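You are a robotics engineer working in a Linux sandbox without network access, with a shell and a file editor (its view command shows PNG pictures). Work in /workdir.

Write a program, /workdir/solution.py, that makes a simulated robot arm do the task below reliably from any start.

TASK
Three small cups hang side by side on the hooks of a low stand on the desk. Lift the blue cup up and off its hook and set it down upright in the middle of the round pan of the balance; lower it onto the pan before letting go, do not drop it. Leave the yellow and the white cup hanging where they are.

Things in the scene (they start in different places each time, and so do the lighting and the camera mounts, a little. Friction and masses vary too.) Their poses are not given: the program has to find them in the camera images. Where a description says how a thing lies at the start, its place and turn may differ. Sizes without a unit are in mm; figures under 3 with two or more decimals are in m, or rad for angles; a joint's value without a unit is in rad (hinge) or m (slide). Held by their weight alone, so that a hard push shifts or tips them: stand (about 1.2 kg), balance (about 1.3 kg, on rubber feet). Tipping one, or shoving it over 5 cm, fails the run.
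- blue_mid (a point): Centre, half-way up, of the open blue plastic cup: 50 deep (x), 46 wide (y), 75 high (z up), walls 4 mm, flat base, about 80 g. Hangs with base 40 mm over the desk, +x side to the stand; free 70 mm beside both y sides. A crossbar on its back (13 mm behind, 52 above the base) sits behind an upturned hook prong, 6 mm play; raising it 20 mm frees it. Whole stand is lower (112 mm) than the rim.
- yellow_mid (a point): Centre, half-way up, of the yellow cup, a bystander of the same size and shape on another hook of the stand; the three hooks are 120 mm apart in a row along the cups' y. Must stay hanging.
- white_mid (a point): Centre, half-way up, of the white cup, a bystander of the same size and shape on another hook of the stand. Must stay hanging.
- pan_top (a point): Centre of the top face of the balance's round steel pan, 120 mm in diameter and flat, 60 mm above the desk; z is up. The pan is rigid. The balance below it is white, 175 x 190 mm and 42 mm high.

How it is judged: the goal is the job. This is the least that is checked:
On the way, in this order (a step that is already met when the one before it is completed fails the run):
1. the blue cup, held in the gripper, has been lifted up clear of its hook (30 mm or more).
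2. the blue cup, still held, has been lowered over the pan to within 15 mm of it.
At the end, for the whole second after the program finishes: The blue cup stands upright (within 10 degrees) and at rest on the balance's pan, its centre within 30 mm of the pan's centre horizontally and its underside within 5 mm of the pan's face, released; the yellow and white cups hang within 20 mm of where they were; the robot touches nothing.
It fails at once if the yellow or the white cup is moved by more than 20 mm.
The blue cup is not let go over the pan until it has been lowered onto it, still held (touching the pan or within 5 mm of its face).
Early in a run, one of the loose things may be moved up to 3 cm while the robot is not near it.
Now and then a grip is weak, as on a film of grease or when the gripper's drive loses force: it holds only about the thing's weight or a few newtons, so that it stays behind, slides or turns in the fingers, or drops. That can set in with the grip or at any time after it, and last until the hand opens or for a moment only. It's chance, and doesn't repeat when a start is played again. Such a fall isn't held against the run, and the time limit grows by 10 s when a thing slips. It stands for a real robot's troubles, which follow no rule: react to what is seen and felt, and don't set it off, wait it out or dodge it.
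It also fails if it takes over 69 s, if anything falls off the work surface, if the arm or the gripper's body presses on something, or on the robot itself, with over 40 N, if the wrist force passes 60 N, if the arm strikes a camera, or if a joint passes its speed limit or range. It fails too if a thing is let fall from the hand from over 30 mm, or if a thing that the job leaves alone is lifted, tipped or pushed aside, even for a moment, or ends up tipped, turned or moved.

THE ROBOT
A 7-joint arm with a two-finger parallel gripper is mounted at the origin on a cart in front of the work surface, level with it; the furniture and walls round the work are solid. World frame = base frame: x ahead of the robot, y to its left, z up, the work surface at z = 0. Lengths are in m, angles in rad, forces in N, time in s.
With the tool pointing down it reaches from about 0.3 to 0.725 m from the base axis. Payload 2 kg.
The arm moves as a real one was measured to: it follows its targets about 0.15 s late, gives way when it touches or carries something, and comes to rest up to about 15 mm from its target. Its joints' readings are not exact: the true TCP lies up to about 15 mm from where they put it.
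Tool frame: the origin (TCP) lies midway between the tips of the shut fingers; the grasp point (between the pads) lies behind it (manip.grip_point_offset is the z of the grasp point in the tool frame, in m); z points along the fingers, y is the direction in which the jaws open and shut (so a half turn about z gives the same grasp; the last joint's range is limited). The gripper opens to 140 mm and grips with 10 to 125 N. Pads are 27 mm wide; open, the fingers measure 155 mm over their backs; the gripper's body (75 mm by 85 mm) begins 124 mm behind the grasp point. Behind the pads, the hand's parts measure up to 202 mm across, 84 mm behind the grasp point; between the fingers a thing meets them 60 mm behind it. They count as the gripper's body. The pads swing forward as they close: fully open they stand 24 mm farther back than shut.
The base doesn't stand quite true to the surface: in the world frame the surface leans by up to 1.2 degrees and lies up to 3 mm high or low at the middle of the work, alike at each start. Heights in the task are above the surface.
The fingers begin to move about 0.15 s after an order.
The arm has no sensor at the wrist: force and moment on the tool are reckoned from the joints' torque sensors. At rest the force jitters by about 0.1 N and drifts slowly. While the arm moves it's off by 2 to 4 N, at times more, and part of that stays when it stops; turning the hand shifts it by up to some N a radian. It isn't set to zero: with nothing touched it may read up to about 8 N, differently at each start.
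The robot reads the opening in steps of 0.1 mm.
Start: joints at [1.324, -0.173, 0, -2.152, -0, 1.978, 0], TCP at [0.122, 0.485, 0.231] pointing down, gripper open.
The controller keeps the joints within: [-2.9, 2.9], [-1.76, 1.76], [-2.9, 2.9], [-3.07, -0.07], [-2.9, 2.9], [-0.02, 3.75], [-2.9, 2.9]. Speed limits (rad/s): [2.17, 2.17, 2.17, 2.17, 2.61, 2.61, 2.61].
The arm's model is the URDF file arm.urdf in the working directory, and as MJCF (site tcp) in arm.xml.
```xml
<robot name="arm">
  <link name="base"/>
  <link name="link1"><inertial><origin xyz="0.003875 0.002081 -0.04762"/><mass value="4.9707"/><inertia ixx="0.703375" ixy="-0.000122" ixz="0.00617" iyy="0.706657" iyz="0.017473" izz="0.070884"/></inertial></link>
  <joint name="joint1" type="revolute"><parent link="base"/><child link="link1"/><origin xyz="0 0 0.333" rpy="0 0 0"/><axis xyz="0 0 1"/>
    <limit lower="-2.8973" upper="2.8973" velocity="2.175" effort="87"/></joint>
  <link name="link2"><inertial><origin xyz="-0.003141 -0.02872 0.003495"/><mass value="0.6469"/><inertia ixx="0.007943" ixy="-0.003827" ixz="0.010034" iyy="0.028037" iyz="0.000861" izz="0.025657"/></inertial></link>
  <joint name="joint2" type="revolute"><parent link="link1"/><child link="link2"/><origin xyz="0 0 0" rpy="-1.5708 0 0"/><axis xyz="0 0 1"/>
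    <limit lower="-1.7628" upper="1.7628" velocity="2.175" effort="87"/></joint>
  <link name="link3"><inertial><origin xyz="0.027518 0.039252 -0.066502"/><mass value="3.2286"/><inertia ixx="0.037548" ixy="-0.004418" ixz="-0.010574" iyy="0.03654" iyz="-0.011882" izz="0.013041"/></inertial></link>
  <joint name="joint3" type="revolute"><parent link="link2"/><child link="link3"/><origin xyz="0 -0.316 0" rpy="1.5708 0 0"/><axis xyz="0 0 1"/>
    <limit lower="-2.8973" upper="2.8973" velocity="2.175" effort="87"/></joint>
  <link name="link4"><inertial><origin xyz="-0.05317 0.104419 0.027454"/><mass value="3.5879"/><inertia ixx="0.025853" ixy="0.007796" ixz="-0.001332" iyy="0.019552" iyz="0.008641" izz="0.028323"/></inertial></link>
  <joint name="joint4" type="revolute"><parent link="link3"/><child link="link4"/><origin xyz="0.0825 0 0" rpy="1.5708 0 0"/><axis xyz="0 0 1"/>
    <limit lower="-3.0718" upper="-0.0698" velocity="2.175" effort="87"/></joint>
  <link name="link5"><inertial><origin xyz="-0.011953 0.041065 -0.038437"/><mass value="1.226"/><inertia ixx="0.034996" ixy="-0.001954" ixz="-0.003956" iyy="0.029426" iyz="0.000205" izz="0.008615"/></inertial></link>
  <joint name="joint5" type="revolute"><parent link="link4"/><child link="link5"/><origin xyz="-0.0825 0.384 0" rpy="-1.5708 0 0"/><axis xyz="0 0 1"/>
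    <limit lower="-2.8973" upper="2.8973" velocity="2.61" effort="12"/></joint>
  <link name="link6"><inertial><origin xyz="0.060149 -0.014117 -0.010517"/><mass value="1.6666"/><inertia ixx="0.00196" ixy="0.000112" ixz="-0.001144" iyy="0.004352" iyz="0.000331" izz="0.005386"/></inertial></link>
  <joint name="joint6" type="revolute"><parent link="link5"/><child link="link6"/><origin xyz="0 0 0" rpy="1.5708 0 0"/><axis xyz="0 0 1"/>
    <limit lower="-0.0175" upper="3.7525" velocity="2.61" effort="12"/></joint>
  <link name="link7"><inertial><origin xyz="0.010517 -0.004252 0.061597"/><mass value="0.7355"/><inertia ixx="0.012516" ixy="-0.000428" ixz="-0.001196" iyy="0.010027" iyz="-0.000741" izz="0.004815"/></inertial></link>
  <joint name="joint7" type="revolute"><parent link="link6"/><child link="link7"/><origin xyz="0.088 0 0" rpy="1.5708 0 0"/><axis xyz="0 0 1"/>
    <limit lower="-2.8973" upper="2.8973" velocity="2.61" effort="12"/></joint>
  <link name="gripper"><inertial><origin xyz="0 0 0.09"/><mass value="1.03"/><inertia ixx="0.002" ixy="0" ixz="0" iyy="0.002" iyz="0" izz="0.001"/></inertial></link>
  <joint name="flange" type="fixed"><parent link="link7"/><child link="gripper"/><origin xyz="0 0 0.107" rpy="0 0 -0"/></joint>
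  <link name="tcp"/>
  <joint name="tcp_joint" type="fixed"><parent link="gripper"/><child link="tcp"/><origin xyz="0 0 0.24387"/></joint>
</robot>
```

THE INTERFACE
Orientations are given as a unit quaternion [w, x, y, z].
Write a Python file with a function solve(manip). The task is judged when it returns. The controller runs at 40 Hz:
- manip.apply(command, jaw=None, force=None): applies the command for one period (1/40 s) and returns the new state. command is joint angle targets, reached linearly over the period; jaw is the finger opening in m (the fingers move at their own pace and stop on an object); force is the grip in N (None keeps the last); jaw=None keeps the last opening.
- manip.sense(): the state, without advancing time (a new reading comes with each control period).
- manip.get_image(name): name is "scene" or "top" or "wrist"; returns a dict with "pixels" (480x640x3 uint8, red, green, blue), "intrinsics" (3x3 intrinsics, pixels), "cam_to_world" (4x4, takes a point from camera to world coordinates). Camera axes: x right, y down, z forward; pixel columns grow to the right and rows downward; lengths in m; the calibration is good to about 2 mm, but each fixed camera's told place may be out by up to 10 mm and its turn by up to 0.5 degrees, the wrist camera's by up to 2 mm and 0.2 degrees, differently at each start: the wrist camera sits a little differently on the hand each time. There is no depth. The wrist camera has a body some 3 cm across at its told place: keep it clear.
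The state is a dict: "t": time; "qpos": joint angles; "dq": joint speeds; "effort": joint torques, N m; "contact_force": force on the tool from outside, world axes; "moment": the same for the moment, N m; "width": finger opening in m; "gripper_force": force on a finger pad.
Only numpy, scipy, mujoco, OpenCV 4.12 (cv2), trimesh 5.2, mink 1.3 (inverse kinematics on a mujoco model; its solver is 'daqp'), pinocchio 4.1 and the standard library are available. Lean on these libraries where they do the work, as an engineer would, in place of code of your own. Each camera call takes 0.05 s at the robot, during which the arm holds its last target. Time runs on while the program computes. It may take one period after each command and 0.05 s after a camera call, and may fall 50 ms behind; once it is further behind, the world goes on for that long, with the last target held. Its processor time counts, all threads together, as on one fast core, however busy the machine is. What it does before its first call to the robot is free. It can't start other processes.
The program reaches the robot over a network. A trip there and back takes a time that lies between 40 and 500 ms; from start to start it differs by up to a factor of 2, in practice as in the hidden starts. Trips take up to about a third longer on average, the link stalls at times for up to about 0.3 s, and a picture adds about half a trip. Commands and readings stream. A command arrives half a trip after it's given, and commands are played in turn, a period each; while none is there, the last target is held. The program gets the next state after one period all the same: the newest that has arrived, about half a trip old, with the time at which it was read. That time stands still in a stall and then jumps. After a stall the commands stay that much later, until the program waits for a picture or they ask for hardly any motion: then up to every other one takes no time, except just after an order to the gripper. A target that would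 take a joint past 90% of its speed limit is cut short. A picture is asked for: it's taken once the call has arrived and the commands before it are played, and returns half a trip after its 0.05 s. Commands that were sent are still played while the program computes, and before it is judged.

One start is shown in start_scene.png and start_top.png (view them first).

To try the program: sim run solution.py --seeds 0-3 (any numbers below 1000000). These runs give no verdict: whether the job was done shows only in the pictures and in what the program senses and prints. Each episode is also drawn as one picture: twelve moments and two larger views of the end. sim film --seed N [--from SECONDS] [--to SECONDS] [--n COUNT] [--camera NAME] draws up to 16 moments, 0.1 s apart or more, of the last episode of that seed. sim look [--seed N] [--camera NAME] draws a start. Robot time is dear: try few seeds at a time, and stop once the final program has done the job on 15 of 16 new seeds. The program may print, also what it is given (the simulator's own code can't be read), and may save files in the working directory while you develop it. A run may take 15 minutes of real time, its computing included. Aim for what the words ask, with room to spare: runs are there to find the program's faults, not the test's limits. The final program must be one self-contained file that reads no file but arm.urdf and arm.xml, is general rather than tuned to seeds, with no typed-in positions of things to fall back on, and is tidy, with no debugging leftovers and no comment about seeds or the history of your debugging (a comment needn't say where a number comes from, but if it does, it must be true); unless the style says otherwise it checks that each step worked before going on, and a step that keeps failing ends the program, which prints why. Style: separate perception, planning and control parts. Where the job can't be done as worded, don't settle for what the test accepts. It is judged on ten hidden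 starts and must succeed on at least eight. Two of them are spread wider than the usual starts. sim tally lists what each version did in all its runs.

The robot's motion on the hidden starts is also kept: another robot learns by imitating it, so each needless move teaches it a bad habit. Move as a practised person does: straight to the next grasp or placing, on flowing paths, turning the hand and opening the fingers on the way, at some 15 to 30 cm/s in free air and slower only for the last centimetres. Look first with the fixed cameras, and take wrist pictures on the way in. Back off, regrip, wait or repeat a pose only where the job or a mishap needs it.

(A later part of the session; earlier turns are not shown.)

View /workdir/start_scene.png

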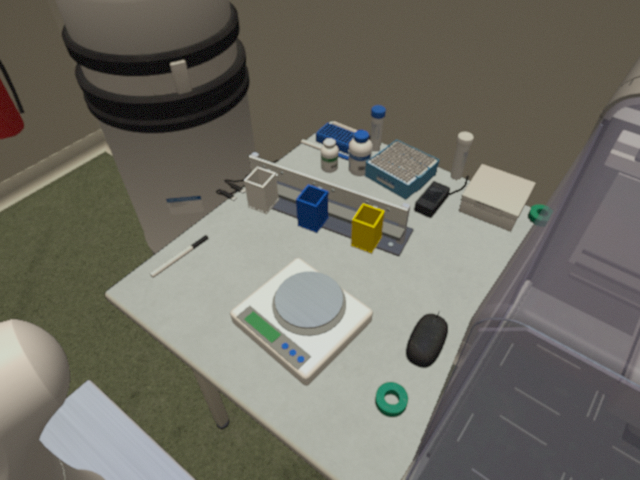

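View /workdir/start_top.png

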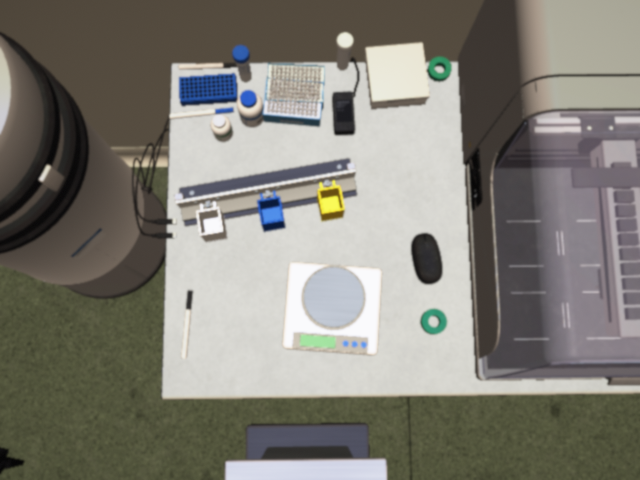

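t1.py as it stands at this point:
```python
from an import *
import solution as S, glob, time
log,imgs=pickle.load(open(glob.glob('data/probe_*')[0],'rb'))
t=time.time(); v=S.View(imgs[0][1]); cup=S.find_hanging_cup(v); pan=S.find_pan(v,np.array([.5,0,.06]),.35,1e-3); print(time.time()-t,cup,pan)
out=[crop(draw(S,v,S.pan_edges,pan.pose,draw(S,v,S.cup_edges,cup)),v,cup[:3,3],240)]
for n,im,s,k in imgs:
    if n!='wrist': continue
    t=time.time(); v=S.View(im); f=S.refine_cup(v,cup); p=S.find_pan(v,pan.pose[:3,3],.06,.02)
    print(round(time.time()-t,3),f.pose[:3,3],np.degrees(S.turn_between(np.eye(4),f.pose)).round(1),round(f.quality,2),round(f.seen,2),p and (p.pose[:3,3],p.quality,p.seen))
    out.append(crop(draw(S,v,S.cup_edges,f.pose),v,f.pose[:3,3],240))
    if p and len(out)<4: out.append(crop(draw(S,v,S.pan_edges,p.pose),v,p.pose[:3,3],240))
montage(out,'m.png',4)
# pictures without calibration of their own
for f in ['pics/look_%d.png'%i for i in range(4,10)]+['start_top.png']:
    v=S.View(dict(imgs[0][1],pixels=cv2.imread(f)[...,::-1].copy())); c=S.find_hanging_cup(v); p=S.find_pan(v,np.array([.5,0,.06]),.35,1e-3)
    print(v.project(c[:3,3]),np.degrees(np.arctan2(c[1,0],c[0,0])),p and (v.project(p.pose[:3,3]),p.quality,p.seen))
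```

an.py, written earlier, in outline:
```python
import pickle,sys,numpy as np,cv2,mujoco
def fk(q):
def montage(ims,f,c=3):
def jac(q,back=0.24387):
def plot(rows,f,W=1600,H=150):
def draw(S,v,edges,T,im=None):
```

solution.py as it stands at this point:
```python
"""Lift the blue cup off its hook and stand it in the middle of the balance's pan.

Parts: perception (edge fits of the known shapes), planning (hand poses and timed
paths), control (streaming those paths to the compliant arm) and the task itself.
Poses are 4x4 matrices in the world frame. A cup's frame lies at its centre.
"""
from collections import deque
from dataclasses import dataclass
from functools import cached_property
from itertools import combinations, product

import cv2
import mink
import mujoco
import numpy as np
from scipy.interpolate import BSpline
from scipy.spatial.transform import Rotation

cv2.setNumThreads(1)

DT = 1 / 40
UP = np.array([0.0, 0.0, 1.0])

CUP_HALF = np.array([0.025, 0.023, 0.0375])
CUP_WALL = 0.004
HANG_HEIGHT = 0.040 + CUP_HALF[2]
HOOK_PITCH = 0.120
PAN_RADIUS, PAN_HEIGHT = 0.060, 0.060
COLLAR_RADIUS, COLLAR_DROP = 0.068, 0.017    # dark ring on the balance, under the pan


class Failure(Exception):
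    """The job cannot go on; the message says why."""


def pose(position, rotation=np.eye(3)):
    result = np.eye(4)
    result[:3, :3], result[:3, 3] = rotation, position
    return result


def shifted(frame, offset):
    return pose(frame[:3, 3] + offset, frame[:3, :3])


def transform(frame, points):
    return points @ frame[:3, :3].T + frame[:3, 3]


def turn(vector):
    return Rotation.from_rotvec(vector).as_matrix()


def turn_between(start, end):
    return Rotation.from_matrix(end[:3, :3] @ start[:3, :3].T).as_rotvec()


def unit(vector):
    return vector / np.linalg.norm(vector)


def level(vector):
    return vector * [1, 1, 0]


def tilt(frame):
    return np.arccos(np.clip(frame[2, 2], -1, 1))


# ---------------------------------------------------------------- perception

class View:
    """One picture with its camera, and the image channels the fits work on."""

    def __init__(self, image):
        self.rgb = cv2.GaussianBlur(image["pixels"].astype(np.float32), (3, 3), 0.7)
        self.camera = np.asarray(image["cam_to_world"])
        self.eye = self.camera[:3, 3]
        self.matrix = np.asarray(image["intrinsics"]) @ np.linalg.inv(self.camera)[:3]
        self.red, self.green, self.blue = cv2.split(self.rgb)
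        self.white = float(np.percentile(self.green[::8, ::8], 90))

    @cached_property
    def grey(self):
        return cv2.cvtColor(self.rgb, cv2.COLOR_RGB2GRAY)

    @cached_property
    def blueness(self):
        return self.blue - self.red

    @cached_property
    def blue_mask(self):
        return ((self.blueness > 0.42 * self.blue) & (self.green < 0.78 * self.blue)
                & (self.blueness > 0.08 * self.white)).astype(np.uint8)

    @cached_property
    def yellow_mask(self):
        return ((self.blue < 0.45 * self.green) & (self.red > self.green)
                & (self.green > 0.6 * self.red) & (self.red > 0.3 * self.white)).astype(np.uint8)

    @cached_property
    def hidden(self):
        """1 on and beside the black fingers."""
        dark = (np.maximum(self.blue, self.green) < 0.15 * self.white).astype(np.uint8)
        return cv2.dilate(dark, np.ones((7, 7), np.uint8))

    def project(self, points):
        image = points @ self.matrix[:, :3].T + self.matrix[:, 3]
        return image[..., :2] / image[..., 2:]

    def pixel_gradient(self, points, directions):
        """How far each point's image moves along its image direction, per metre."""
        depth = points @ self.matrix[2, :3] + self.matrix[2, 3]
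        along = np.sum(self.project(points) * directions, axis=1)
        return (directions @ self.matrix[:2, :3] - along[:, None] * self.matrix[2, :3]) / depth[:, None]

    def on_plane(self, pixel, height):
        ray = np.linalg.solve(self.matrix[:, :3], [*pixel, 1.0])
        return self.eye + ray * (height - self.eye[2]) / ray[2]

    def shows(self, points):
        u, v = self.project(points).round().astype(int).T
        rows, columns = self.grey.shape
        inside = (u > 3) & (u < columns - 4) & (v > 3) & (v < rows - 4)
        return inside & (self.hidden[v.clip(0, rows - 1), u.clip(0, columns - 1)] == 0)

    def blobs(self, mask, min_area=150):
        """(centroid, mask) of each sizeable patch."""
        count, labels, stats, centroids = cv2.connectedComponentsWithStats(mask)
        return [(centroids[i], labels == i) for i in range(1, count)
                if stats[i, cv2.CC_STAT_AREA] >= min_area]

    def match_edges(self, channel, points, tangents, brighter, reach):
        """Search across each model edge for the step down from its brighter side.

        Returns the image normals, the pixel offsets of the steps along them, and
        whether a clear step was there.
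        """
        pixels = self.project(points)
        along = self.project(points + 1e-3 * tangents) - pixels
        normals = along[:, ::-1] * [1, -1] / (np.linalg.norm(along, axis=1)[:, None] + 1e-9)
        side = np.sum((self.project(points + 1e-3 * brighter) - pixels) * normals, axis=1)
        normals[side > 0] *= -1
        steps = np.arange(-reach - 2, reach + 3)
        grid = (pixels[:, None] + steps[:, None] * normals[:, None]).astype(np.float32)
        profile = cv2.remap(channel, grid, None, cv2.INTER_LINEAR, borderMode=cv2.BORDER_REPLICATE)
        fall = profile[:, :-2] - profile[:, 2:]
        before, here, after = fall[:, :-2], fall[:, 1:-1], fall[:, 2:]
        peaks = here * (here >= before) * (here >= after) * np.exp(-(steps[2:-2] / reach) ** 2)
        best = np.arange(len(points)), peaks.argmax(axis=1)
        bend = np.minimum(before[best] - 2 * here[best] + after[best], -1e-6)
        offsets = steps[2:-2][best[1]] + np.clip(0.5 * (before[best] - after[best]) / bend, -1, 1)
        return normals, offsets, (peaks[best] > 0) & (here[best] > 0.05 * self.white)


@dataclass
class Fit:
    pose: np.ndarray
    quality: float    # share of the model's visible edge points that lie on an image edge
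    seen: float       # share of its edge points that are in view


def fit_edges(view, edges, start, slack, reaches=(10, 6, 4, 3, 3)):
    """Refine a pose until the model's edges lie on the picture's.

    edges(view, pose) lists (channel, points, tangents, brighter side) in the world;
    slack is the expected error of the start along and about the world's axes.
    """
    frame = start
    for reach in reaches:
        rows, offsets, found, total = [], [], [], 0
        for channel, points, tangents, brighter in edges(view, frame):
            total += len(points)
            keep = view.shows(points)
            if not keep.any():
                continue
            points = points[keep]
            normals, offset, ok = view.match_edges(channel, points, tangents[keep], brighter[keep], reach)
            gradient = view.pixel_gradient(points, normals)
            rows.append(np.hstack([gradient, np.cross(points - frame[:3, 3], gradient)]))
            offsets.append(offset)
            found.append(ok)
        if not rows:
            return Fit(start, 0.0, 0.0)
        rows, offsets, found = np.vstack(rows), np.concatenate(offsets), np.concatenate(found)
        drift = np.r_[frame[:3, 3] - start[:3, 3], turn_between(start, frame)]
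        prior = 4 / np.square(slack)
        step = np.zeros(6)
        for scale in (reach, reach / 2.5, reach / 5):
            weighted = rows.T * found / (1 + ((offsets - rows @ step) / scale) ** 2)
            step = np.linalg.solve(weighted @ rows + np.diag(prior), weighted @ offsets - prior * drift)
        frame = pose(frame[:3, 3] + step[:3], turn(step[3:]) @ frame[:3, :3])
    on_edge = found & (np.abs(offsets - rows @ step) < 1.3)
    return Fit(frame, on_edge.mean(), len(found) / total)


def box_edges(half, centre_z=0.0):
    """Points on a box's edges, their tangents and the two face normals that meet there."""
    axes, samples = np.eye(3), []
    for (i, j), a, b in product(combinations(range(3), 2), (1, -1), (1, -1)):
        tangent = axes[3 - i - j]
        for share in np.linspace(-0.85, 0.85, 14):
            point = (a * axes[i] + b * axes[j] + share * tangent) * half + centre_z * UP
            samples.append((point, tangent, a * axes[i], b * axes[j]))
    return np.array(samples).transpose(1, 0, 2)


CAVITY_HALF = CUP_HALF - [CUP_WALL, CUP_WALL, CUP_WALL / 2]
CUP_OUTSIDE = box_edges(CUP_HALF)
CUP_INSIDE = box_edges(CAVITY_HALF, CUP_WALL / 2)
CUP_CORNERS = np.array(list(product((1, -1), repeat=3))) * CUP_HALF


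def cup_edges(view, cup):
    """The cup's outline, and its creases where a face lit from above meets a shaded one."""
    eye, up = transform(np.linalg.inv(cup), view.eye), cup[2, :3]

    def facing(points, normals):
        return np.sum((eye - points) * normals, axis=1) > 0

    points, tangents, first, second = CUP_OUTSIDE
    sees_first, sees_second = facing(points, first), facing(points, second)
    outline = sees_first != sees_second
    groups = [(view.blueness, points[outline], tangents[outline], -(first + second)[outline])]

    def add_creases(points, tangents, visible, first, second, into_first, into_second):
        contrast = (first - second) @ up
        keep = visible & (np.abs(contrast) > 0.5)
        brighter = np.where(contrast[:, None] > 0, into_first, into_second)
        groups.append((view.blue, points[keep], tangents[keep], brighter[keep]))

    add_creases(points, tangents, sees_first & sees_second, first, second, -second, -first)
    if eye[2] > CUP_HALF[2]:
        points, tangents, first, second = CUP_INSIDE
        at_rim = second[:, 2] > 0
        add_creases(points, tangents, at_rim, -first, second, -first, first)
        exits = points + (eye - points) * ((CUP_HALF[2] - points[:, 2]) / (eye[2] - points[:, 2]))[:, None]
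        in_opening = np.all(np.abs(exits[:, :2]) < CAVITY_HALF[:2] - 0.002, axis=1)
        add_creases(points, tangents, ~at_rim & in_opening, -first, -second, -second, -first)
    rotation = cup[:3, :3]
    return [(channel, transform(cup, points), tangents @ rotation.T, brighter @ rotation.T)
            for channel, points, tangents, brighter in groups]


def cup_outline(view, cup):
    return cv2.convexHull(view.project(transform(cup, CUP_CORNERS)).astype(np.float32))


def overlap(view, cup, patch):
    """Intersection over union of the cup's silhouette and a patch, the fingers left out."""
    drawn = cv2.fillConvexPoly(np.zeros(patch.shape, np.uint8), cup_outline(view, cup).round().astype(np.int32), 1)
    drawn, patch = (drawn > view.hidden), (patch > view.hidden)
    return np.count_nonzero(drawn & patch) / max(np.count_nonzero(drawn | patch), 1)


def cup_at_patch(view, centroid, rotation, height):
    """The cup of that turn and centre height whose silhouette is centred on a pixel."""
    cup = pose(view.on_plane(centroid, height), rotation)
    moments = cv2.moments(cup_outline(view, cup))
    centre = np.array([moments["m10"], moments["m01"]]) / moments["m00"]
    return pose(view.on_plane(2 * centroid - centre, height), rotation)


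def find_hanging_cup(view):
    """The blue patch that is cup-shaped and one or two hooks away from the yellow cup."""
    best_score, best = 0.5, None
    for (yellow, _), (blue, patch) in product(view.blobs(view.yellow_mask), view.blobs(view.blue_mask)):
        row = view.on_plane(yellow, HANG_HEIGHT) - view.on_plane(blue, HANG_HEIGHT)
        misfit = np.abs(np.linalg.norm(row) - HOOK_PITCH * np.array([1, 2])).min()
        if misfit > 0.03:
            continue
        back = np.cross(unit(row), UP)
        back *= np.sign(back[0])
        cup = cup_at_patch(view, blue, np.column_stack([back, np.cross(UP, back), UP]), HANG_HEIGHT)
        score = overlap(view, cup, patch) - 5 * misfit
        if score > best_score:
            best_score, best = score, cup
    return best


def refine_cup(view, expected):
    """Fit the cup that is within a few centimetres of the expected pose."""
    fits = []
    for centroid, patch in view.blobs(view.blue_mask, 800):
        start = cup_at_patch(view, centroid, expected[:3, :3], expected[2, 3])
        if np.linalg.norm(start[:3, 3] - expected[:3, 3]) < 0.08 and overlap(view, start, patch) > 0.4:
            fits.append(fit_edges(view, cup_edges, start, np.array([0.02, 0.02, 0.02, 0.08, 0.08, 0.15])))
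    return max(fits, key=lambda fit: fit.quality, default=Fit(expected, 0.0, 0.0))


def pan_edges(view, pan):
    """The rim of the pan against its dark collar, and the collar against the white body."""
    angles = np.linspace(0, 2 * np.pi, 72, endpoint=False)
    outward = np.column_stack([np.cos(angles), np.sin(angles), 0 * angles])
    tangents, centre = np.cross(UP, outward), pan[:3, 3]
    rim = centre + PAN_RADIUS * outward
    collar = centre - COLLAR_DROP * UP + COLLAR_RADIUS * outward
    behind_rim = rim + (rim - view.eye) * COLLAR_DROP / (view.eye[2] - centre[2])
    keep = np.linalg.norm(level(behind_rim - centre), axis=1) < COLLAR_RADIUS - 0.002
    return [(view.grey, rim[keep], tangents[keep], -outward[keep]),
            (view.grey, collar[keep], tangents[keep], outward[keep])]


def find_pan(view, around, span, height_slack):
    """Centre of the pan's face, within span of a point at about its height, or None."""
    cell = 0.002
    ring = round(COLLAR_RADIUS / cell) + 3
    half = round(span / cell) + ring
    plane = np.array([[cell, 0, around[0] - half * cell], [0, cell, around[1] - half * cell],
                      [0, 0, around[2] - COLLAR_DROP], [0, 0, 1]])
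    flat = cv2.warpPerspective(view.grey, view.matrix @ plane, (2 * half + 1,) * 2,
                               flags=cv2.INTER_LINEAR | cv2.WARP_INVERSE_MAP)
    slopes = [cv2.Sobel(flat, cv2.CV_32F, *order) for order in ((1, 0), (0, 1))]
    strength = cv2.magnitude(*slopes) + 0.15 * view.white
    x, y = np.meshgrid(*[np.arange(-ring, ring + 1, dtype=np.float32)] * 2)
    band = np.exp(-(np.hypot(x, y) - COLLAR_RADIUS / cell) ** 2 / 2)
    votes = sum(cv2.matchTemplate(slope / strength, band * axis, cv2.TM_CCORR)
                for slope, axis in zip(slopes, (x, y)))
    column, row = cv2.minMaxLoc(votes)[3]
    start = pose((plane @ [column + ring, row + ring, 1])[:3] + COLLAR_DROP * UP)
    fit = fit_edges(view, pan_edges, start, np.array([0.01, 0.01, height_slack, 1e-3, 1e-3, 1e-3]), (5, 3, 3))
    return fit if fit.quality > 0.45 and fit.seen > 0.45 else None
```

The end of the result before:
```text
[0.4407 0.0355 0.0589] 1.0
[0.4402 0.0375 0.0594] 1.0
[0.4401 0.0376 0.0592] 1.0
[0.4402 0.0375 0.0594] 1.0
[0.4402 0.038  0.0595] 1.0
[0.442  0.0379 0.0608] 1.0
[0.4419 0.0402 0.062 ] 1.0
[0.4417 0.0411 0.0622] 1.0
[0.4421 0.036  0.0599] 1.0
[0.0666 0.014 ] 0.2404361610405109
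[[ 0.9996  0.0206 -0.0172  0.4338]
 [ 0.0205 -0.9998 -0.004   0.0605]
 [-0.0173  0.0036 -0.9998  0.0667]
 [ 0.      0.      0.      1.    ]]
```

```bash
cd /workdir; python - <<'E'
p='parts/0_head.py'; s=open(p).read()
s=s.replace("""PAN_RADIUS, PAN_HEIGHT = 0.060, 0.060
COLLAR_RADIUS, COLLAR_DROP = 0.068, 0.017    # dark""","""PAN_HEIGHT = 0.060
PAN_FACE_RADIUS = 0.0588                      # where the bright face ends in a picture
COLLAR_RADIUS, COLLAR_DROP = 0.0653, 0.014    # dark""")
open(p,'w').write(s)
p='parts/1_perc.py'; s=open(p).read()
s=s.replace("PAN_RADIUS","PAN_FACE_RADIUS")
s=s.replace("""    keep = np.linalg.norm(level(behind_rim - centre), axis=1) < COLLAR_RADIUS - 0.002
    return [(view.grey, rim[keep], tangents[keep], -outward[keep]),
            (view.grey, collar[keep], tangents[keep], outward[keep])]
""","""    band = COLLAR_RADIUS - np.linalg.norm(level(behind_rim - centre), axis=1)
    wide = np.linalg.norm(view.project(collar) - view.project(rim), axis=1) > 4
    keep = band > 0.001
    return [(view.grey, rim[keep & wide], tangents[keep & wide], -outward[keep & wide]),
            (view.grey, collar[keep], tangents[keep], outward[keep])]
""")
s+='''def find_held_cup(view, hand, expected):
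    """Fit the cup in the fingers, where it can only have slid or turned about the jaw axis."""
    slack = np.array([0.015, 0.015, 0.015, 0.2, 0.2, 0.05])
    fit = fit_edges(view, cup_edges, expected, slack)
    if fit.quality > 0.7 and overlap(view, fit.pose, view.blue_mask) > 0.6:
        return fit
    pivot = transform(hand, -0.015 * UP)
    starts = []
    for slide, angle in product(np.arange(-0.01, 0.055, 0.008), np.radians(np.arange(-45, 46, 15))):
        rotation = turn(angle * hand[:3, 1])
        centre = pivot + rotation @ (expected[:3, 3] + slide * hand[:3, 2] - pivot)
        starts.append(pose(centre, rotation @ expected[:3, :3]))
    starts.sort(key=lambda start: -overlap(view, start, view.blue_mask))
    return max((fit_edges(view, cup_edges, start, slack) for start in starts[:5]), key=lambda fit: fit.quality)


'''
open(p,'w').write(s)
E
cat > parts/2_plan.py <<'E'
# ------------------------------------------------------------------ planning

FREE_SPEED = 0.28
ACCELERATION = 0.9
TURN_LEVER = 0.25        # metres of path that a radian of turning counts for
GRIP_DEPTH = 0.030       # grasp point below the rim
LOOK_HEIGHT = 0.090      # hand above its grasp pose for the picture on the way in
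LIFT = 0.048
PAN_CLEARANCE = 0.025    # underside of the carried cup above the pan
ROW_CLEARANCE = 0.110    # carried cup in front of the row of hanging cups


def timed_path(start, goal, via=(), speed=FREE_SPEED, gentle_start=None, gentle_end=None):
    """Hand poses, one a period, along a spline with the via points as its control points.

    gentle_start and gentle_end are (length, speed) of a slow first or last stretch.
    """
    points = np.array([start[:3, 3], *via, goal[:3, 3]])
    degree = min(3, len(points) - 1)
    knots = np.r_[[0] * degree, np.linspace(0, 1, len(points) - degree + 1), [1] * degree]
    spline = BSpline(knots, points, degree)
    rotation = turn_between(start, goal)

    def turned(u):
        u = np.minimum(u / 0.8, 1)
        return np.outer(u * u * (3 - 2 * u), rotation)

    grid = np.linspace(0, 1, 200)
    steps = np.linalg.norm(np.diff(np.hstack([spline(grid), TURN_LEVER * turned(grid)]), axis=0), axis=1) + 1e-9
    travelled = np.r_[0, np.cumsum(steps)]
    limit = np.full(len(grid), speed)
    for distance, gentle in ((travelled, gentle_start), (travelled[-1] - travelled, gentle_end)):
        limit = np.minimum(limit, np.sqrt(2 * ACCELERATION * distance))
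        if gentle:
            limit = np.minimum(limit, np.sqrt(gentle[1] ** 2 + ACCELERATION * np.maximum(distance - gentle[0], 0)))
    times = np.r_[0, np.cumsum(2 * steps / (limit[1:] + limit[:-1]))]
    window = np.hanning(11)[1:-1]
    ticks = np.arange(1 - len(window), times[-1] / DT + len(window)) * DT
    progress = np.convolve(np.interp(ticks, times, travelled), window / window.sum(), "valid")
    u = np.interp(progress, travelled, grid)
    return [pose(position, rotation @ start[:3, :3]) for position, rotation in zip(spline(u), turn(turned(u)))]


def top_grasp(cup, grip_offset):
    """Hand pose that takes an upright cup by its y sides, the camera on the robot's side."""
    sign = 1 if cup[:3, 0] @ level(cup[:3, 3]) > 0 else -1
    tips = transform(cup, (CUP_HALF[2] - GRIP_DEPTH + grip_offset) * UP)
    return pose(tips, cup[:3, :3] * [sign, -sign, -1])


def standing_on(point, cup):
    """The cup set upright on a point with the least turning."""
    upright = Rotation.align_vectors([UP], [cup[:3, 2]])[0].as_matrix() @ cup[:3, :3]
    return pose(point + CUP_HALF[2] * UP, upright)


def underside(cup):
    return transform(cup, CUP_CORNERS)[:, 2].min()


def way_past_row(hook, start, goal):
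    """Control points that draw the hand out in front of the hanging cups before it goes sideways."""
    back = unit(level(hook[:3, 0]))
    intrusion = (start - hook[:3, 3]) @ back + ROW_CLEARANCE
    if intrusion <= 0:
        return []
    clear = start - intrusion * back
    return [clear, clear + (goal - clear) / 3]


E
cat > parts/3_ctrl.py <<'E'
# ------------------------------------------------------------------- control

class Arm:
    """Streams hand poses to the arm.

    The arm acts like joint springs plus a spring at the flange, with dry friction in
    its joints. Each target is led by the stretch those springs need to make the move.
    """

    JOINT_SPRING = np.array([40, 30, 50, 25, 35, 25, 10.0])
    JOINT_DAMPER = np.array([4, 6, 5, 5, 3, 2, 1.0])
    FLANGE_SPRING = np.repeat([750, 15.0], 3)
    FLANGE_DAMPER = np.repeat([37, 2.0], 3)
    FRICTION = np.array([0.8, 1.0, 0.6, 0.9, 0.9, 0.75, 0.5])
    EXTRA_WEIGHT = 2.0
    MAX_STEP = 0.04

    def __init__(self, manip):
        self.manip = manip
        self.model = mujoco.MjModel.from_xml_path("arm.xml")
        self.data = mujoco.MjData(self.model)
        self.flange = self.model.body("gripper").id
        self.config = mink.Configuration(self.model)
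        self.reach_task = mink.FrameTask("tcp", "site", 1.0, 1.0, lm_damping=1e-4)
        self.posture_task = mink.PostureTask(self.model, 1e-2)
        self.limits = [mink.ConfigurationLimit(self.model, min_distance_from_limits=0.1)]
        self.state = manip.sense()
        self.command = self.previous = self.joints = np.array(self.state["qpos"])
        self.lead = np.zeros(7)
        self.forces = deque([np.array(self.state["contact_force"])], maxlen=12)
        self.jaw = self.grip = None

    def kinematics(self, joints):
        self.data.qpos[:] = joints
        mujoco.mj_kinematics(self.model, self.data)
        site = self.data.site("tcp")
        return pose(site.xpos, site.xmat.reshape(3, 3))

    @property
    def target(self):
        return self.kinematics(self.joints)

    @property
    def hand(self):
        return self.kinematics(self.state["qpos"])

    def force(self, periods=4):
        return np.mean(list(self.forces)[-periods:], axis=0)

    def inverse(self, hand, joints, iterations=2):
        self.config.update(joints)
        self.reach_task.set_target(mink.SE3.from_matrix(hand))
        for _ in range(iterations):
            self.posture_task.set_target(self.config.q * [1, 1, 0.97, 1, 1, 1, 1])
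            velocity = mink.solve_ik(self.config, [self.reach_task, self.posture_task], 1.0, "daqp",
                                     1e-8, limits=self.limits)
            self.config.integrate_inplace(velocity, 1.0)
        return self.config.q

    def _stretch(self, velocity, acceleration):
        self.kinematics(self.joints)
        mujoco.mj_forward(self.model, self.data)
        jacobian, inertial = np.zeros((6, 7)), np.zeros(7)
        mujoco.mj_jacBody(self.model, self.data, jacobian[:3], jacobian[3:], self.flange)
        mujoco.mj_mulM(self.model, self.data, inertial, np.clip(acceleration, -5, 5))
        torque = (inertial + self.JOINT_DAMPER * velocity + self.FRICTION * np.tanh(velocity / 0.008)
                  + jacobian.T @ (self.FLANGE_DAMPER * (jacobian @ velocity)) + self.EXTRA_WEIGHT * jacobian[2])
        return np.linalg.solve(np.diag(self.JOINT_SPRING) + jacobian.T * self.FLANGE_SPRING @ jacobian, torque)

    def _step(self, upcoming):
        stretch = self._stretch((upcoming - self.previous) / (2 * DT),
                                (upcoming - 2 * self.joints + self.previous) / DT ** 2)
        self.lead += 0.6 * (stretch - self.lead)
        self.command = self.command + np.clip(self.joints + self.lead - self.command, -self.MAX_STEP, self.MAX_STEP)
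        self.state = self.manip.apply(self.command, jaw=self.jaw, force=self.grip)
        self.forces.append(np.array(self.state["contact_force"]))
        self.previous, self.joints = self.joints, upcoming

    def _brake(self):
        step = self.joints - self.previous
        periods = 1 + int(np.abs(step).max() / 0.002)
        for share in np.linspace(1, 0, periods + 1)[1:]:
            self._step(self.joints + share * step)

    def follow(self, path, until=None):
        """Run a path; brake and return False if until() comes true on the way."""
        for hand in path:
            self._step(self.inverse(hand, self.joints))
            if until and until():
                self._brake()
                return False
        self._step(self.joints)
        return True

    def move(self, goal, until=None, **shape):
        return self.follow(timed_path(self.target, goal, **shape), until)

    def wait(self, seconds, until=None):
        """Hold still; return True as soon as until() comes true."""
        for _ in range(round(seconds / DT)):
            self._step(self.joints)
            if until and until():
                return True
        return False

    def look(self, camera):
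        view = View(self.manip.get_image(camera))
        self.state = self.manip.sense()
        return view


E
cat > parts/4_task.py <<'E'
# ---------------------------------------------------------------------- task

def solve(manip):
    arm = Arm(manip)
    top = arm.look("top")
    cup = find_hanging_cup(top)
    pan = find_pan(top, np.array([0.5, 0, PAN_HEIGHT]), 0.35, 1e-3).pose[:3, 3]
    print('top', cup[:3, 3], pan)
    grasp = top_grasp(cup, manip.grip_point_offset)
    hover = shifted(grasp, LOOK_HEIGHT * UP)
    arm.jaw = 0.11
    arm.move(hover, via=[hover[:3, 3] + 0.06 * UP])
    view = arm.look("wrist")
    fit = refine_cup(view, cup); print(fit)
    pan[2] += fit.pose[2, 3] - cup[2, 3]
    cup = hook = fit.pose
    grasp = top_grasp(cup, manip.grip_point_offset)
    arm.jaw = 0.085
    arm.move(grasp, via=[grasp[:3, 3] + h * UP for h in (0.075, 0.05)], speed=0.16, gentle_end=(0.01, 0.06))
    arm.jaw, arm.grip = 0.0, 40
    arm.wait(1.5, lambda: arm.state["gripper_force"] > 20)
    held = np.linalg.inv(arm.hand) @ cup
    arm.move(shifted(arm.target, LIFT * UP), speed=0.15, gentle_start=(0.015, 0.06))
    view = arm.look("wrist")
    fit = find_held_cup(view, arm.hand, arm.hand @ held); print(fit, held, np.linalg.inv(arm.hand) @ fit.pose)
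    held = np.linalg.inv(arm.hand) @ fit.pose
    p = find_pan(view, pan, 0.06, 0.02); print(p)
    if p: pan = p.pose[:3, 3]
    goal = standing_on(pan + PAN_CLEARANCE * UP, fit.pose) @ np.linalg.inv(held)
    arm.move(goal, via=way_past_row(hook, arm.target[:3, 3], goal[:3, 3]), speed=0.22)
    view = arm.look("wrist")
    fit = find_held_cup(view, arm.hand, arm.hand @ held); print(fit.quality, np.linalg.inv(arm.hand) @ fit.pose)
    held = np.linalg.inv(arm.hand) @ fit.pose
    p = find_pan(view, pan, 0.06, 0.02); print(p)
    if p: pan = p.pose[:3, 3]
    goal = standing_on(pan - 0.004 * UP, fit.pose) @ np.linalg.inv(held)
    print('goal', goal[:3, 3])
    arm.move(goal, via=[goal[:3, 3] + 0.018 * UP], speed=0.1, gentle_end=(0.010, 0.025))
    arm.wait(0.6)
    arm.jaw = 0.085
    arm.wait(1.0, lambda: arm.state["width"] > 0.055)
    arm.move(shifted(arm.target, 0.085 * UP), speed=0.2)
    view = arm.look("wrist")
    print(refine_cup(view, standing_on(pan, fit.pose)), find_pan(view, pan, 0.06, 0.02))
E
cat > dev.py <<'E'
import numpy as np
np.set_printoptions(precision=4,suppress=True,linewidth=200)
exec(open('rec.py').read())
import types,sys
S=types.ModuleType('S'); sys.modules['S']=S
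exec(open('solution.py').read(),S.__dict__)
refs=[]
_st=S.Arm._step
def st(self,u):
    refs.append(self.joints.copy()); _st(self,u); self.manip.log[-1][2]['ref']=refs[-1]
S.Arm._step=st
def solve(mp):
    r=Rec(mp)
    try: S.solve(r)
    finally: r.save('run')
E
cat parts/*.py > solution.py; python t1.py; python - <<'E'
from an import *
import solution as S,time
class M:
    def sense(s): return dict(qpos=np.array([1.324, -0.173, 0, -2.152, -0, 1.978, 0]),contact_force=np.zeros(3))
    def apply(s,c,jaw,force): L.append(c); return s.sense()
L=[];a=S.Arm(M()); g=S.pose([.56,0,.16],np.diag([1,-1,-1.])); t=time.time(); a.move(g,via=[g[:3,3]+.06*S.UP]); print(len(L),time.time()-t,a.target,abs(np.diff(L,axis=0)).max(0))
E
```

```text
0.017813444137573242 [[ 0.9985  0.0541  0.      0.5684]
 [-0.0541  0.9985  0.      0.0424]
 [-0.     -0.      1.      0.0775]
 [ 0.      0.      0.      1.    ]] Fit(pose=array([[ 1.    , -0.    , -0.    ,  0.439 ],
       [-0.    ,  1.    , -0.    ,  0.0654],
       [ 0.    ,  0.    ,  1.    ,  0.0601],
       [ 0.    ,  0.    ,  0.    ,  1.    ]]), quality=np.float64(1.0), seen=1.0)
0.015 [0.5642 0.0289 0.0833] [-1.3 -1.4 -3.6] 0.93 1.0 (array([0.441 , 0.0357, 0.0666]), np.float64(0.9926470588235294), 1.0)
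0.013 [0.5641 0.0312 0.0835] [-1.3 -1.4 -3.3] 0.92 1.0 (array([0.4411, 0.0376, 0.066 ]), np.float64(0.976), 1.0)
0.015 [0.564  0.0313 0.0835] [-1.3 -1.3 -3.2] 0.92 1.0 (array([0.4411, 0.0377, 0.066 ]), np.float64(0.9752066115702479), 0.9758064516129032)
0.012 [0.564  0.0312 0.0836] [-1.4 -1.4 -3.4] 0.92 1.0 (array([0.4412, 0.0377, 0.0661]), np.float64(0.9754098360655737), 0.9838709677419355)
0.012 [0.5642 0.0319 0.0832] [-1.4 -1.3 -3.2] 0.91 0.86 (array([0.4411, 0.0382, 0.066 ]), np.float64(0.9747899159663865), 0.9596774193548387)
0.011 [0.5654 0.0318 0.083 ] [-1.3 -1.4 -3.7] 1.0 0.51 (array([0.4405, 0.0385, 0.067 ]), np.float64(1.0), 0.8761904761904762)
0.01 [0.5327 0.0513 0.0775] [ 0.   0.  -3.1] 0.0 0.03 (array([0.4403, 0.0407, 0.0666]), np.float64(1.0), 0.8913043478260869)
0.007 [0.5684 0.0424 0.0775] [ 0.   0.  -3.1] 0.0 0.0 (array([0.4401, 0.0415, 0.0661]), np.float64(1.0), 0.8953488372093024)
0.012 [0.565  0.0295 0.0836] [-1.1 -1.1 -3.8] 0.99 1.0 (array([0.4405, 0.0366, 0.0681]), np.float64(1.0), 1.0)
[283.9027 194.1571] 8.800698463211289 (array([327.9944, 257.7334]), np.float64(1.0), 1.0)
[367.3166 241.1593] -15.02095681571549 (array([294.4967, 319.79  ]), np.float64(1.0), 1.0)
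[286.6085 253.2764] -4.56754532708939 (array([263.2445, 311.7681]), np.float64(0.4583333333333333), 1.0)
[322.4502 210.4833] 14.01497592092178 (array([268.4453, 294.631 ]), np.float64(0.9861111111111112), 1.0)
[225.5445 191.1611] -29.381366618231045 (array([252.3453, 279.4939]), np.float64(0.8674698795180723), 1.0)
[291.3887 251.7685] 2.2824788500523696 (array([336.3991, 311.231 ]), np.float64(0.8888888888888888), 1.0)
[270.9509 212.4752] 10.61757385185932 (array([333.2559, 295.9965]), np.float64(0.9583333333333334), 1.0)
132 0.03235268592834473 [[ 1.    0.    0.    0.56]
 [ 0.   -1.   -0.    0.  ]
 [ 0.    0.   -1.    0.16]
 [ 0.    0.    0.    1.  ]] [0.0141 0.0148 0.0114 0.0161 0.0125 0.0123 0.0396]
```

```bash
cd /workdir; cat > show.py <<'E'
from an import *
import glob
fs=sorted(glob.glob('data/run_*'))[-int(sys.argv[1]):]
rows=[];ims=[]
for f in fs:
    log,imgs=pickle.load(open(f,'rb')); print(f,[(i[0],i[3],round(i[2]['t'],2)) for i in imgs])
    R=np.array([fk(l[2]['ref'])[:3,3] for l in log]);P=np.array([fk(l[2]['qpos'])[:3,3] for l in log])
    dl=min(range(25),key=lambda d:np.abs(R[:100]-P[d:100+d]).sum()); print('delay',dl)
    F=np.array([l[2]['contact_force'] for l in log])
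    rows+=[('err mm',list(((P[dl:]-R[:-dl])*1000).clip(-8,8)[100:].T)),('F',list((F-F[100])[100+dl:].T)),('z,w,gf',[P[100+dl:,2]-.06,[l[2]['width'] for l in log[100+dl:]],[l[2]['gripper_force']/500 for l in log[100+dl:]]])]
    for n,im,s,k in imgs:
        if n=='wrist' and k: print('  err at pic',k,(fk(s['qpos'])-fk(log[k-1][2]['ref']))[:3,3]*1000)
    ims+=[i[1]['pixels'][...,::-1] for i in imgs if i[0]=='wrist']
plot(rows,'p.png'); montage([cv2.resize(i,(480,360)) for i in ims],'m.png',4)
E
sim run dev.py --seeds 1-2; python show.py 2
```

View /workdir/p.png

View /workdir/m.png

```text
seed 1: ran (13.32 s)
  peaks (forces smoothed over 0.04 s; joint_speed as a share of its limit): {'wrist_N': 5.22, 'joint_speed': 0.42}
  printed:
    top [ 0.6394 -0.1552  0.0775] [0.4842 0.0458 0.06  ]
    Fit(pose=array([[ 0.998 , -0.0609, -0.0156,  0.6449],
           [ 0.0613,  0.9977,  0.0273, -0.1822],
           [ 0.0139, -0.0282,  0.9995,  0.0842],
           [ 0.    ,  0.    ,  0.    ,  1.    ]]), quality=np.float64(0.8518518518518519), seen=1.0)
    Fit(pose=array([[ 0.9969, -0.0744, -0.0238,  0.6487],
           [ 0.075 ,  0.9968,  0.0286, -0.1841],
           [ 0.0216, -0.0303,  0.9993,  0.1325],
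           [ 0.    ,  0.    ,  0.    ,  1.    ]]), quality=np.float64(0.9090909090909091), seen=0.8265895953757225) [[ 1.      0.0032  0.0006  0.    ]
     [ 0.0032 -1.      0.0009 -0.0005]
     [ 0.0006 -0.0009 -1.     -0.0115]
     [ 0.      0.      0.      1.    ]] [[ 1.     -0.0073 -0.0022  0.0011]
     [-0.0074 -1.     -0.0019  0.0015]
     [-0.0022  0.0019 -1.     -0.0125]
     [ 0.      0.      0.      1.    ]]
    Fit(pose=array([[ 1.    , -0.    ,  0.    ,  0.5187],
           [-0.    ,  1.    ,  0.    ,  0.0097],
           [-0.    , -0.    ,  1.    ,  0.0659],
           [ 0.    ,  0.    ,  0.    ,  1.    ]]), quality=np.float64(0.7692307692307693), seen=0.7926829268292683)
    0.9014084507042254 [[ 1.     -0.0083 -0.0021  0.0011]
     [-0.0083 -1.     -0.0014  0.0006]
     [-0.0021  0.0014 -1.     -0.0125]
     [ 0.      0.      0.      1.    ]]
    Fit(pose=array([[ 1.    , -0.    ,  0.    ,  0.5183],
           [-0.    ,  1.    ,  0.    ,  0.0119],
           [-0.    , -0.    ,  1.    ,  0.067 ],
           [ 0.    ,  0.    ,  0.    ,  1.    ]]), quality=np.float64(0.9894736842105263), seen=0.9313725490196079)
    goal [0.5172 0.0124 0.0879]
    Fit(pose=array([[ 0.9971, -0.0747, -0.0173,  0.5186],
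           [ 0.0751,  0.997 ,  0.0213,  0.0082],
           [ 0.0157, -0.0225,  0.9996,  0.1027],
           [ 0.    ,  0.    ,  0.    ,  1.    ]]), quality=np.float64(0.9209039548022598), seen=1.0) Fit(pose=array([[ 1.    ,  0.    , -0.    ,  0.5182],
           [ 0.    ,  1.    ,  0.    ,  0.0099],
           [ 0.    , -0.    ,  1.    ,  0.0677],
           [ 0.    ,  0.    ,  0.    ,  1.    ]]), quality=np.float64(1.0), seen=1.0)
    saved data/run_17992198241.pkl
seed 2: ran (13.4 s)
  peaks (forces smoothed over 0.04 s; joint_speed as a share of its limit): {'wrist_N': 5.5, 'joint_speed': 0.4}
  printed:
    top [0.6695 0.0835 0.0775] [0.4722 0.0355 0.06  ]
    Fit(pose=array([[ 0.9973,  0.0698, -0.0241,  0.6615],
           [-0.0692,  0.9973,  0.0244,  0.0683],
           [ 0.0258, -0.0226,  0.9994,  0.085 ],
           [ 0.    ,  0.    ,  0.    ,  1.    ]]), quality=np.float64(0.8651685393258427), seen=1.0)
    Fit(pose=array([[ 0.9975,  0.0638, -0.0295,  0.6638],
           [-0.0629,  0.9976,  0.0283,  0.0693],
           [ 0.0312, -0.0263,  0.9992,  0.1327],
           [ 0.    ,  0.    ,  0.    ,  1.    ]]), quality=np.float64(0.912751677852349), seen=0.8370786516853933) [[ 1.      0.0041  0.0019 -0.0004]
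     [ 0.0041 -1.      0.0016 -0.0004]
     [ 0.0019 -0.0016 -1.     -0.0116]
     [ 0.      0.      0.      1.    ]] [[ 1.     -0.0018 -0.0001 -0.0004]
     [-0.0018 -1.     -0.0067 -0.0001]
     [-0.0001  0.0067 -1.     -0.0122]
     [ 0.      0.      0.      1.    ]]
    Fit(pose=array([[ 1.    ,  0.    , -0.    ,  0.4843],
           [ 0.    ,  1.    ,  0.    ,  0.0364],
           [ 0.    , -0.    ,  1.    ,  0.0698],
           [ 0.    ,  0.    ,  0.    ,  1.    ]]), quality=np.float64(1.0), seen=0.6666666666666666)
    0.9133333333333333 [[ 1.     -0.0027 -0.0005 -0.0004]
     [-0.0027 -1.     -0.0068  0.0002]
     [-0.0004  0.0068 -1.     -0.0122]
     [ 0.      0.      0.      1.    ]]
    Fit(pose=array([[ 1.    ,  0.    , -0.    ,  0.483 ],
           [ 0.    ,  1.    ,  0.    ,  0.0344],
           [ 0.    , -0.    ,  1.    ,  0.066 ],
           [ 0.    ,  0.    ,  0.    ,  1.    ]]), quality=np.float64(1.0), seen=0.9134615384615384)
    goal [0.4834 0.0346 0.0873]
    Fit(pose=array([[ 0.9985,  0.052 , -0.0197,  0.4829],
           [-0.0516,  0.9985,  0.0172,  0.0325],
           [ 0.0206, -0.0162,  0.9997,  0.1014],
           [ 0.    ,  0.    ,  0.    ,  1.    ]]), quality=np.float64(0.9193548387096774), seen=1.0) Fit(pose=array([[ 1.    ,  0.    , -0.    ,  0.4829],
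           [ 0.    ,  1.    ,  0.    ,  0.0324],
           [ 0.    , -0.    ,  1.    ,  0.0668],
           [ 0.    ,  0.    ,  0.    ,  1.    ]]), quality=np.float64(1.0), seen=1.0)
    saved data/run_17992198236.pkl
seed 1 drawn, picture: /workdir/pics/film_4_1.png
seed 2 drawn, picture: /workdir/pics/film_4_2.png
2 run
data/run_17992198236.pkl [('top', 0, 0.24), ('wrist', 136, 4.03), ('wrist', 239, 6.97), ('wrist', 293, 8.67), ('wrist', 411, 12.0)]
delay 11
  err at pic 136 [ 0.8768 -0.5544 -0.5006]
  err at pic 239 [ 2.7795  0.8098 -1.1223]
  err at pic 293 [-0.6842  0.0405 -1.7484]
  err at pic 411 [2.1447 0.6083 0.2628]
data/run_17992198241.pkl [('top', 0, 0.16), ('wrist', 152, 4.2), ('wrist', 252, 6.93), ('wrist', 321, 8.89), ('wrist', 434, 11.97)]
delay 8
  err at pic 152 [ 0.6628 -0.2885 -1.1657]
  err at pic 252 [ 2.7092 -0.5489 -0.9589]
  err at pic 321 [ 0.5105 -0.1632 -1.8179]
  err at pic 434 [ 2.2711 -0.2567  0.2728]
```

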